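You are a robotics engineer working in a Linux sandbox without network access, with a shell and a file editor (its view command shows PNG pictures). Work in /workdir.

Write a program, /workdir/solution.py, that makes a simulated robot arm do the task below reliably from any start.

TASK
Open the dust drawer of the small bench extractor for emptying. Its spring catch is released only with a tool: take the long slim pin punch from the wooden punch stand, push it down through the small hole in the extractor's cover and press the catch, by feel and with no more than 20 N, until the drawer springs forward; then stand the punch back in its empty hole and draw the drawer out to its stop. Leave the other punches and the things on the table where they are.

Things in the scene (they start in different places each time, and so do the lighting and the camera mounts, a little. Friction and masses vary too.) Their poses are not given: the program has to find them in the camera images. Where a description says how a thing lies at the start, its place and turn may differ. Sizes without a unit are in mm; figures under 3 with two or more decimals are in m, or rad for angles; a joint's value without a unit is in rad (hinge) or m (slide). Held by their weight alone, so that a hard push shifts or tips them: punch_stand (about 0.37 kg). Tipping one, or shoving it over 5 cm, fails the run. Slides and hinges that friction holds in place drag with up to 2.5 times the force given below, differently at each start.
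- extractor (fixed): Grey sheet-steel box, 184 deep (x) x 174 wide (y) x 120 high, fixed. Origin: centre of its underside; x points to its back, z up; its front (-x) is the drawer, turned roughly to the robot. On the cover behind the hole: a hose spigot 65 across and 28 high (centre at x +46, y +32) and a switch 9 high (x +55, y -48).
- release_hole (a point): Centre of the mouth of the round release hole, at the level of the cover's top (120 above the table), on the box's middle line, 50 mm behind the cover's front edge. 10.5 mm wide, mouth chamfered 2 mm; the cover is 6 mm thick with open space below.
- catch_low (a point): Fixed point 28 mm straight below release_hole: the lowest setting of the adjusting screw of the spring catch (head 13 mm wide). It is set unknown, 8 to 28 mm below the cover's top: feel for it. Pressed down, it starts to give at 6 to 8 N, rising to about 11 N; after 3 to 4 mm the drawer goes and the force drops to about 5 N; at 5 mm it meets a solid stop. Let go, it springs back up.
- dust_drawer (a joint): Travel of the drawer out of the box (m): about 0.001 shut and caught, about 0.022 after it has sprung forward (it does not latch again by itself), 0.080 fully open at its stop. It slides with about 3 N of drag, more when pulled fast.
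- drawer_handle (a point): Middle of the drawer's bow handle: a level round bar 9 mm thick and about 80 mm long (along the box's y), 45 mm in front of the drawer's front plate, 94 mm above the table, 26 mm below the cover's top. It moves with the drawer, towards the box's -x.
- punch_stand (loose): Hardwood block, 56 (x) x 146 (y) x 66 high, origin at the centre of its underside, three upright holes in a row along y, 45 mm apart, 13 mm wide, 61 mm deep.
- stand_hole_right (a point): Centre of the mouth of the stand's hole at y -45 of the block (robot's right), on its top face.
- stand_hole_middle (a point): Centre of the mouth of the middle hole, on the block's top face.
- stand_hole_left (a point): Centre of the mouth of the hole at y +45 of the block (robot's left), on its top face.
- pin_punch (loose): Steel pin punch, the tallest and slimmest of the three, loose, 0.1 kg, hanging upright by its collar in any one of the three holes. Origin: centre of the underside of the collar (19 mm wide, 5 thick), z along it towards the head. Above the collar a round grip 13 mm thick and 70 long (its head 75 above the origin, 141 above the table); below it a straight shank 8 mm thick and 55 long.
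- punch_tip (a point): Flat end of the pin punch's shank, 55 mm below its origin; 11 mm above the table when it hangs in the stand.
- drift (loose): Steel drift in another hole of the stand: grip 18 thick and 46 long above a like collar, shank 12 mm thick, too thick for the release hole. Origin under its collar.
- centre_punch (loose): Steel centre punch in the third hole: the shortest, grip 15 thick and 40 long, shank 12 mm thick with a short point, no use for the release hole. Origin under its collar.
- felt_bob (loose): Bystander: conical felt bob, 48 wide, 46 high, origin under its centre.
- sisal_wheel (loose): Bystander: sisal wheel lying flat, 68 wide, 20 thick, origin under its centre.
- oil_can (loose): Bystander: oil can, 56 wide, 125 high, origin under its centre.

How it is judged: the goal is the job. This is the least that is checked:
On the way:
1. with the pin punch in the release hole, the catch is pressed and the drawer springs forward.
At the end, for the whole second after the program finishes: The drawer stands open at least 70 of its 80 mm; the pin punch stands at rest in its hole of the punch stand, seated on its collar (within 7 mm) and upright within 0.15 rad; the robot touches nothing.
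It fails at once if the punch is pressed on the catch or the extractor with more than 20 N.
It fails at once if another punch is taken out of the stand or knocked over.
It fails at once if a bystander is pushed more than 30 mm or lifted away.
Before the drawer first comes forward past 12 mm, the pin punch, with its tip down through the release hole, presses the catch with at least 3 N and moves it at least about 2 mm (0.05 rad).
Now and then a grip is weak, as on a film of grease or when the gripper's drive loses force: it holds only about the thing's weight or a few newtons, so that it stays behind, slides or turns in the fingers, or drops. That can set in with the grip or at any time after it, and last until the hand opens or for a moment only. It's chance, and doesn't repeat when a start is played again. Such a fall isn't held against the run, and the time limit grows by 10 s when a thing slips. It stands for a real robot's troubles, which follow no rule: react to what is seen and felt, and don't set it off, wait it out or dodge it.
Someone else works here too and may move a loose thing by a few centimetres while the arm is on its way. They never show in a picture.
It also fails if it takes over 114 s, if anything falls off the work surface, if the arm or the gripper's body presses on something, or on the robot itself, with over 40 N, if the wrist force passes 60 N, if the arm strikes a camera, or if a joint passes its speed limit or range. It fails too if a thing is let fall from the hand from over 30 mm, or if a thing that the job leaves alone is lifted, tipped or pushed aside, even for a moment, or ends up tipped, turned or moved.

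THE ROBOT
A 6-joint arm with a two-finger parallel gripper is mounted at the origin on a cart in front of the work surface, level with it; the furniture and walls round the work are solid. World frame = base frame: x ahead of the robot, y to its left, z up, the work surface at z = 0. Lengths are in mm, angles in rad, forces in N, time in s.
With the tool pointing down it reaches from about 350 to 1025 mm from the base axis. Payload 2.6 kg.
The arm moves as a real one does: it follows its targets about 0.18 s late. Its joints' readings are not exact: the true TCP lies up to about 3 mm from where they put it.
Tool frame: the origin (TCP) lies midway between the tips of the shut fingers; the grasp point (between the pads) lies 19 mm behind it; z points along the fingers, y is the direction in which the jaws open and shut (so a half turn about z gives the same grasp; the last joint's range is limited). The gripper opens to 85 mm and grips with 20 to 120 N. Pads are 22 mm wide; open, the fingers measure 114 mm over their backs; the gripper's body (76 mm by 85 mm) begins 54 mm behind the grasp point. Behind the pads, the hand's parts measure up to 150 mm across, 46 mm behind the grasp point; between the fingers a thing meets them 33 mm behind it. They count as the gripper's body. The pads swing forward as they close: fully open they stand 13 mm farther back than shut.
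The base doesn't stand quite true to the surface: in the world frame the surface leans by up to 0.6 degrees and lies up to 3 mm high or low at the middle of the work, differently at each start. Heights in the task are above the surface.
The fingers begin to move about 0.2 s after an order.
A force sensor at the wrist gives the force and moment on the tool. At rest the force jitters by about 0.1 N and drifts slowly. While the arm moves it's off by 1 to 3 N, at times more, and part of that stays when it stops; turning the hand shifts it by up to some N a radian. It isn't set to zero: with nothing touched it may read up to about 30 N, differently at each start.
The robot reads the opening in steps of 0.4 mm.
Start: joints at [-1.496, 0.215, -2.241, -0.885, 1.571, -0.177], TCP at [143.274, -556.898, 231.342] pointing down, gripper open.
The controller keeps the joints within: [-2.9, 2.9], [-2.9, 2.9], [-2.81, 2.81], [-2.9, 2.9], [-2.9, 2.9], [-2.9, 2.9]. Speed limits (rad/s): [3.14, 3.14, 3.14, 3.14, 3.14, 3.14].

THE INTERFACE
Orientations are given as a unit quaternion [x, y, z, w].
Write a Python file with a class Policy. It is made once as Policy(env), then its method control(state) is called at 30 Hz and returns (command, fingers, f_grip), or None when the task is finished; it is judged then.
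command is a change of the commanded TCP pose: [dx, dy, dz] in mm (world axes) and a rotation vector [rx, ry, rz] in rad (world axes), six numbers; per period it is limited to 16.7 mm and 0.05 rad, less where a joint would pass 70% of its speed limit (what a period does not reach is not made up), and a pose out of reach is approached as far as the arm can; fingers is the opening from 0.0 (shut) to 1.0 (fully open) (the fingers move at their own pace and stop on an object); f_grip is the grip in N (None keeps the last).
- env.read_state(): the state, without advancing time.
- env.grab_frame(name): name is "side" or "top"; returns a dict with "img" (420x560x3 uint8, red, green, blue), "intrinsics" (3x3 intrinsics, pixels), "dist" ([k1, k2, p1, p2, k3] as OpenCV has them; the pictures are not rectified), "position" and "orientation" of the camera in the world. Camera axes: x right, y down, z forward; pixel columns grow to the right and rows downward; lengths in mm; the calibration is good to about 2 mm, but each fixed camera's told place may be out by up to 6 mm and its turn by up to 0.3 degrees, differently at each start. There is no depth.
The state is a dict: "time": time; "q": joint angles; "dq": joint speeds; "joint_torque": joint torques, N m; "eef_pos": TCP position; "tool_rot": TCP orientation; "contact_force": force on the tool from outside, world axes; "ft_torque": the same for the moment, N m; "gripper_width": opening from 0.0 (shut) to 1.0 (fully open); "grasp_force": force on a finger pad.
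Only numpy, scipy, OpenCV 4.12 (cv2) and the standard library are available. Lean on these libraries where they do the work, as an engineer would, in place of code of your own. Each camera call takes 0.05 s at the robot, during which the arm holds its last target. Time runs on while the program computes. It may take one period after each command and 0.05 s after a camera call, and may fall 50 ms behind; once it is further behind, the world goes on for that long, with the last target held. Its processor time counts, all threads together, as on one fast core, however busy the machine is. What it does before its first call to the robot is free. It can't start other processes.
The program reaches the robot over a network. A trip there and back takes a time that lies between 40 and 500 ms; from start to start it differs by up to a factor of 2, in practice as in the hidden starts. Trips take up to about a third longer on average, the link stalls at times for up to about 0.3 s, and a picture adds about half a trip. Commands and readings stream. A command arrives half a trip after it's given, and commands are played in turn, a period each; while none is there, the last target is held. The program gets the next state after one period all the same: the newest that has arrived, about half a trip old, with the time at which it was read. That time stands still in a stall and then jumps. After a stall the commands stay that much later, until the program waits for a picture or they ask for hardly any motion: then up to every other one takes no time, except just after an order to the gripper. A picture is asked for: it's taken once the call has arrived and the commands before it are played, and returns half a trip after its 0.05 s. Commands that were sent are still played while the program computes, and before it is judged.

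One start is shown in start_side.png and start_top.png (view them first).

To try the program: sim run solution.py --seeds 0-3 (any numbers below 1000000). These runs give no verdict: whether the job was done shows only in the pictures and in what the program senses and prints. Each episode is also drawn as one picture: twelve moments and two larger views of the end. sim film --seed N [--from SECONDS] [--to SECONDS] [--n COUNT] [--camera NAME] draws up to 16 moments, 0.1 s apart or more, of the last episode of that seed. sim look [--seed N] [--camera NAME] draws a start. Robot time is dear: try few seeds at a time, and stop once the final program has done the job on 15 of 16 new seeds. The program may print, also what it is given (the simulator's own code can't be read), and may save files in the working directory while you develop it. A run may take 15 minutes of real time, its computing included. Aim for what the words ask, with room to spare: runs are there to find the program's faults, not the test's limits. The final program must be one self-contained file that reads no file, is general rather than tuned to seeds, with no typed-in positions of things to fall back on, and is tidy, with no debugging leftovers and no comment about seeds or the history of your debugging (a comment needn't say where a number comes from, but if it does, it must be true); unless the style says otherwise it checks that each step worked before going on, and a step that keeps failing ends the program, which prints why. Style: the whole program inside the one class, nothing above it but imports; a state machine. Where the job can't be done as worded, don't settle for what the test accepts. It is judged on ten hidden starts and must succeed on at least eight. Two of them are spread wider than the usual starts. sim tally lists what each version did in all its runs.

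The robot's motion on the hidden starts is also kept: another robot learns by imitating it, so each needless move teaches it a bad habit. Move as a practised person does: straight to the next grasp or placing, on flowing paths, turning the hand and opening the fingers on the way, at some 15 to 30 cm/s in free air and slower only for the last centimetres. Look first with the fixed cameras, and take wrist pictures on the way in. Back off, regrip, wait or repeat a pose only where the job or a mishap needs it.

View /workdir/start_side.png

View /workdir/start_top.png

```bash
cd /workdir; ls -la; sim --help; sim run --help; sim look --help; sim film --help; nproc; python3 -c "import cv2,scipy,numpy;print(cv2.__version__,scipy.__version__,numpy.__version__)"; pip list 2>/dev/null
```

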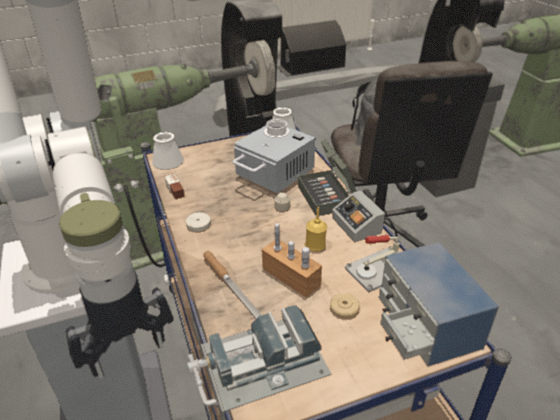

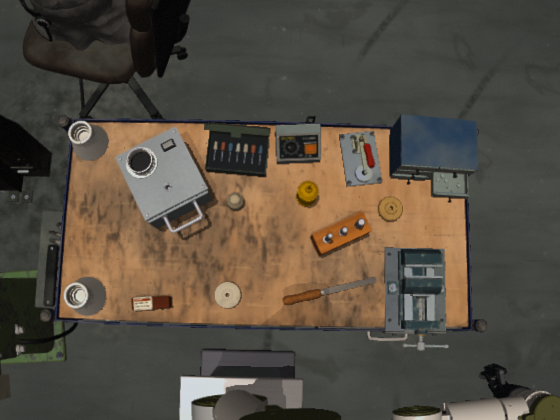

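```text
total 720
drwxr-xr-x  3 agent agent   4096 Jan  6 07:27 .
drwxr-xr-x 23 root  root    4096 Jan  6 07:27 ..
drwxr-xr-x  2 agent agent   4096 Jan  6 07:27 pics
-rw-r--r--  1 agent agent 405083 Jan  1  1970 start_side.png
-rw-r--r--  1 agent agent 316750 Jan  1  1970 start_top.png
usage: sim [-h] {run,look,film,tally} ...

positional arguments:
  {run,look,film,tally}

options:
  -h, --help            show this help message and exit
usage: sim run [-h] [--seeds SEEDS] [--film] program

positional arguments:
  program

options:
  -h, --help     show this help message and exit
  --seeds SEEDS
  --film
usage: sim look [-h] [--seed SEED] [--camera CAMERA]

options:
  -h, --help       show this help message and exit
  --seed SEED
  --camera CAMERA
usage: sim film [-h] [--seed SEED] [--from START] [--to STOP] [--n N]
                [--camera CAMERA]

options:
  -h, --help       show this help message and exit
  --seed SEED
  --from START
  --to STOP
  --n N
  --camera CAMERA
4
4.12.0 1.16.1 2.3.5
```

```bash
cd /workdir; ls pics; sim look --seed 1; sim look --seed 2 --camera top; sim tally; ls pics
cat > probe.py <<'E'
import numpy as np, cv2, pickle, time
class Policy:
    def __init__(s, env):
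        s.env=env; s.n=0
        st=env.read_state(); print(st)
        d={}
        for c in ('top','side'):
            f=env.grab_frame(c); d[c]=f
            print(c,{k:v for k,v in f.items() if k!='img'}, env.read_state()['time'])
        import os
        os.makedirs('data',exist_ok=True)
        k=len(os.listdir('data'))
        pickle.dump(d,open(f'data/s{k:03d}.pkl','wb'))
    def control(s, st):
        s.n+=1
        print(st['time'])
        if s.n>3: return None
        return np.zeros(6),1.0,None
E
sim run probe.py --seeds 0-1
```

```text
picture: /workdir/pics/look_1.png
picture: /workdir/pics/look_2.png
no runs yet
look_1.png
look_2.png
seed 0: ran (2.38 s)
  peaks (forces smoothed over 0.04 s; joint_speed as a share of its limit): {'wrist_N': 1.24, 'joint_speed': 0.0}
  printed:
    {'time': 0.0, 'q': array([-1.496359  ,  0.22068468, -2.24632822, -0.88090724,  1.57083819,
           -0.17754439]), 'dq': array([ 2.86638356e-04,  6.63816866e-03, -8.72064344e-03,  7.03954690e-03,
           -8.70200706e-05, -5.18244722e-05]), 'joint_torque': array([-3.26364813e-01, -3.48981742e+01,  2.17895846e+01, -6.48954555e+00,
            3.38729518e-03,  2.75685859e-03]), 'eef_pos': array([ 143.02922165, -552.4263874 ,  224.59855897]), 'tool_rot': array([ 0.79033223, -0.6126307 , -0.00511096, -0.00569836]), 'contact_force': array([  7.51649366,  14.71186   , -24.65927939]), 'ft_torque': array([ 0.49565928, -0.02159978,  0.13884563]), 'grasp_force': 0.0, 'gripper_width': 1.002096018735363}
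    top {'intrinsics': array([[522.8068637 ,   0.        , 270.04162873],
           [  0.        , 522.8068637 , 214.88181665],
           [  0.        ,   0.        ,   1.        ]]), 'dist': array([-0.17589774,  0.        ,  0.        ,  0.        ,  0.        ]), 'position': array([ 353.42017031,  -53.25165959, 1394.26281813]), 'orientation': array([ 0.70528229, -0.70365008,  0.05980263, -0.06226636])} 0.2667
    side {'intrinsics': array([[501.85579027,   0.        , 274.44600682],
           [  0.        , 501.85579027, 208.5087062 ],
           [  0.        ,   0.        ,   1.        ]]), 'dist': array([0.01544574, 0.        , 0.        , 0.        , 0.        ]), 'position': array([  168.7076426 , -1073.92561325,   848.96075017]), 'orientation': array([ 0.86888271, -0.17666562,  0.07979228, -0.45548358])} 0.7083
    0.7083
    0.7167
    0.7917
    0.825
seed 1: ran (2.38 s)
  peaks (forces smoothed over 0.04 s; joint_speed as a share of its limit): {'wrist_N': 1.26, 'joint_speed': 0.0}
  printed:
    {'time': 0.0, 'q': array([-1.49644497,  0.22074365, -2.24632483, -0.88093217,  1.57082118,
           -0.17748985]), 'dq': array([-0.00062599,  0.00697567, -0.00831604,  0.00756178,  0.00071703,
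            0.00027524]), 'joint_torque': array([ 3.11164695e-01, -3.51455028e+01,  2.16778431e+01, -6.48296717e+00,
            2.09574463e-02,  6.48482047e-03]), 'eef_pos': array([ 142.97783012, -552.44087382,  224.57277382]), 'tool_rot': array([ 0.79028914, -0.6126861 , -0.00512746, -0.00570412]), 'contact_force': array([  2.26409641, -13.83619057,  -6.35362778]), 'ft_torque': array([ 0.03704006, -0.01231399,  0.04905862]), 'grasp_force': 0.0, 'gripper_width': 1.002096018735363}
    top {'intrinsics': array([[522.8068637 ,   0.        , 270.04162873],
           [  0.        , 522.8068637 , 214.88181665],
           [  0.        ,   0.        ,   1.        ]]), 'dist': array([-0.17589774,  0.        ,  0.        ,  0.        ,  0.        ]), 'position': array([ 364.44602467,  -55.42214555, 1388.59490998]), 'orientation': array([-0.69872048,  0.71194981, -0.05162795,  0.04745232])} 0.2833
    side {'intrinsics': array([[501.85579027,   0.        , 274.44600682],
           [  0.        , 501.85579027, 208.5087062 ],
           [  0.        ,   0.        ,   1.        ]]), 'dist': array([0.01544574, 0.        , 0.        , 0.        , 0.        ]), 'position': array([  193.40796573, -1063.71251216,   878.58378647]), 'orientation': array([ 0.87990836, -0.16979875,  0.07505897, -0.43737377])} 0.7
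    0.7
    0.725
    0.7583
    0.825
seed 0 drawn, picture: /workdir/pics/film_2_0.png
seed 1 drawn, picture: /workdir/pics/film_2_1.png
2 run
```

View /workdir/pics/look_1.png

View /workdir/pics/look_2.png

View /workdir/pics/film_2_0.png

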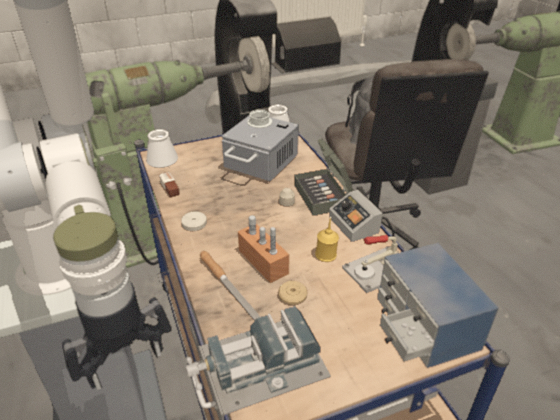

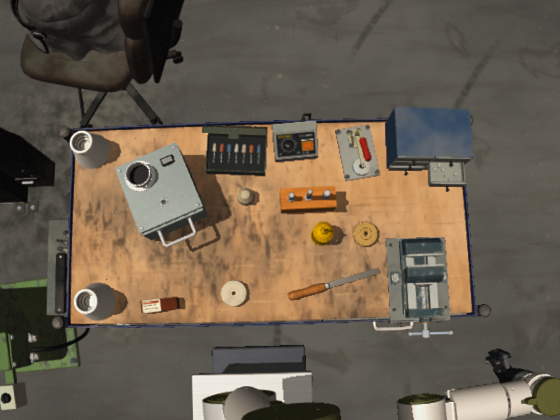

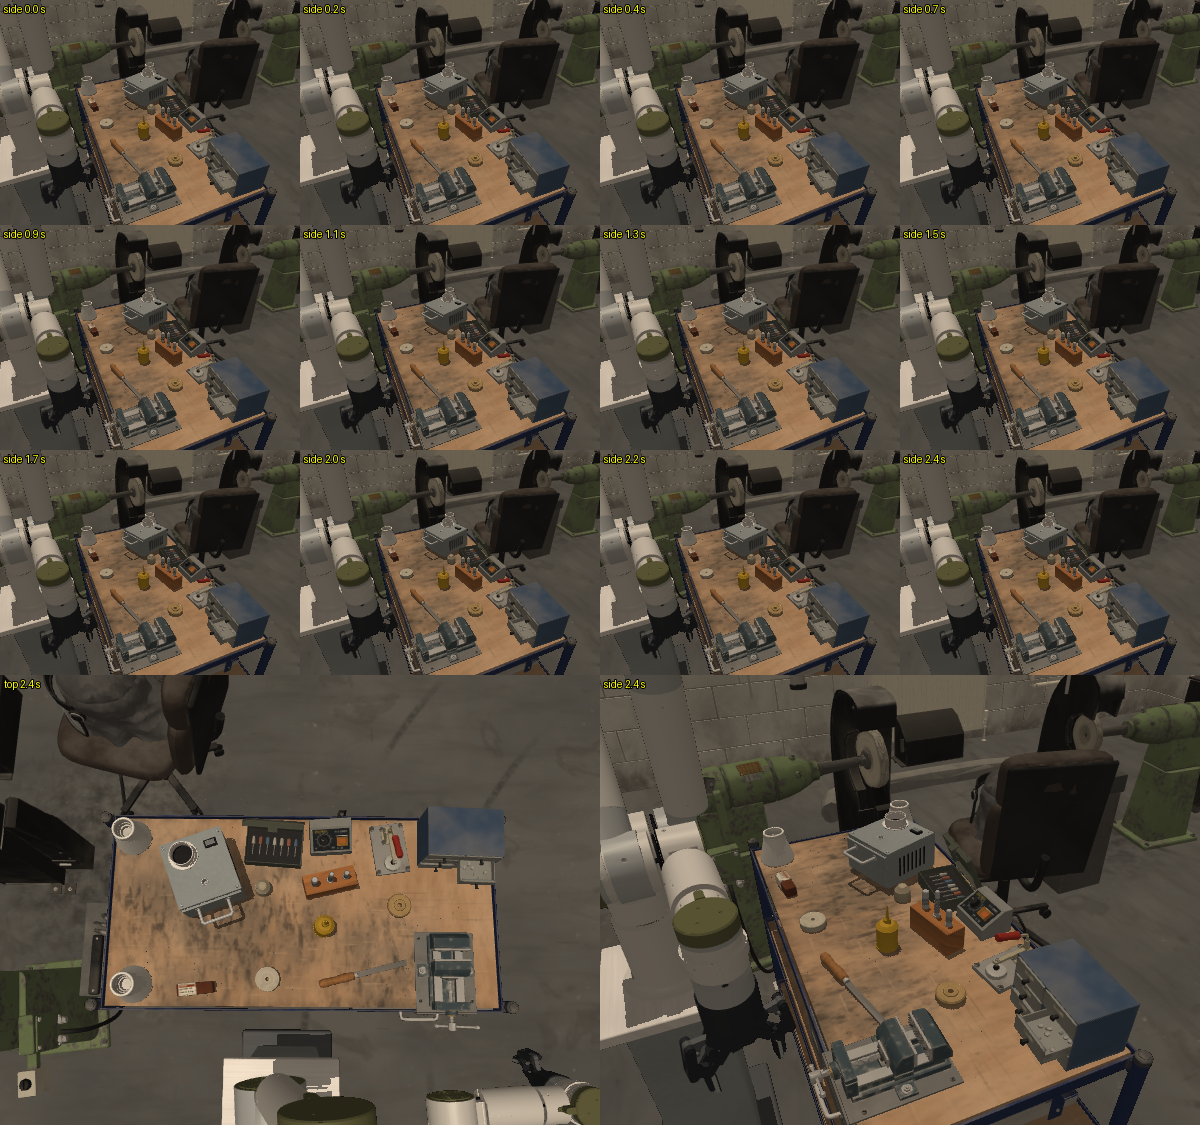

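```bash
cd /workdir; cat > probe.py <<'E'
import numpy as np, cv2, pickle, time, os
class Policy:
    def __init__(s, env):
        d={}
        t=[]
        for c in ('top','side'):
            d[c]=env.grab_frame(c); t.append(env.read_state()['time'])
        k=len(os.listdir('data'))
        print(k,t)
        pickle.dump(d,open(f'data/s{k:03d}.pkl','wb'))
    def control(s, st):
        return None
E
sim run probe.py --seeds 2-15 | grep -v -e peaks -e drawn -e printed
cat > lib.py <<'E'
import numpy as np, cv2, pickle
from scipy.spatial.transform import Rotation as R
def load(k): return pickle.load(open(f'data/s{k:03d}.pkl','rb'))
def proj(f,P):
    P=np.asarray(P,float); c=(P-f['position'])@R.from_quat(f['orientation']).as_matrix()
    xy=c[...,:2]/c[...,2:]; r2=(xy**2).sum(-1,keepdims=True)
    K=f['intrinsics']; return xy*(1+f['dist'][0]*r2)*K[0,0]+K[:2,2]
def crop(f,P,h,sc):
    u,v=proj(f,P).round().astype(int)
    im=cv2.copyMakeBorder(f['img'],100,100,100,100,0)[v+100-h:v+100+h,u+100-h:u+100+h]
    return cv2.resize(im,None,fx=sc,fy=sc,interpolation=cv2.INTER_CUBIC)[...,::-1]
def grid(ims,n):
    while len(ims)%n: ims.append(ims[0]*0)
    return np.vstack([np.hstack(ims[i:i+n]) for i in range(0,len(ims),n)])
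E
python3 -c "
from lib import *
cv2.imwrite('a.png',grid([load(k)['top']['img'][100:340,50:450,::-1] for k in range(16)],4))
cv2.imwrite('b.png',grid([crop(load(k)[c],p,60,4) for k in range(3) for c in ('top','side') for p in ([690,230,100],[640,-180,60])],4))
"
```

View /workdir/a.png

View /workdir/b.png

```text
seed 2: ran (2.14 s)
    2 [0.3083, 0.7083]
seed 3: ran (2.03 s)
    3 [0.25, 0.6333]
seed 4: ran (2.31 s)
    4 [0.3667, 0.8667]
seed 5: ran (2.37 s)
    5 [0.45, 0.9333]
seed 6: ran (2.21 s)
    6 [0.3083, 0.7833]
seed 7: ran (2.3 s)
    8 [0.3583, 0.8583]
seed 8: ran (2.19 s)
    7 [0.325, 0.7833]
seed 9: ran (2.41 s)
    9 [0.425, 0.9583]
seed 10: ran (2.02 s)
    10 [0.2583, 0.6083]
seed 11: ran (2.2 s)
    11 [0.325, 0.7833]
seed 12: ran (2.41 s)
    12 [0.3333, 0.925]
seed 13: ran (2.24 s)
    13 [0.3167, 0.8]
seed 14: ran (2.04 s)
    14 [0.2583, 0.65]
seed 15: ran (2.13 s)
    15 [0.2833, 0.7333]
14 run
```

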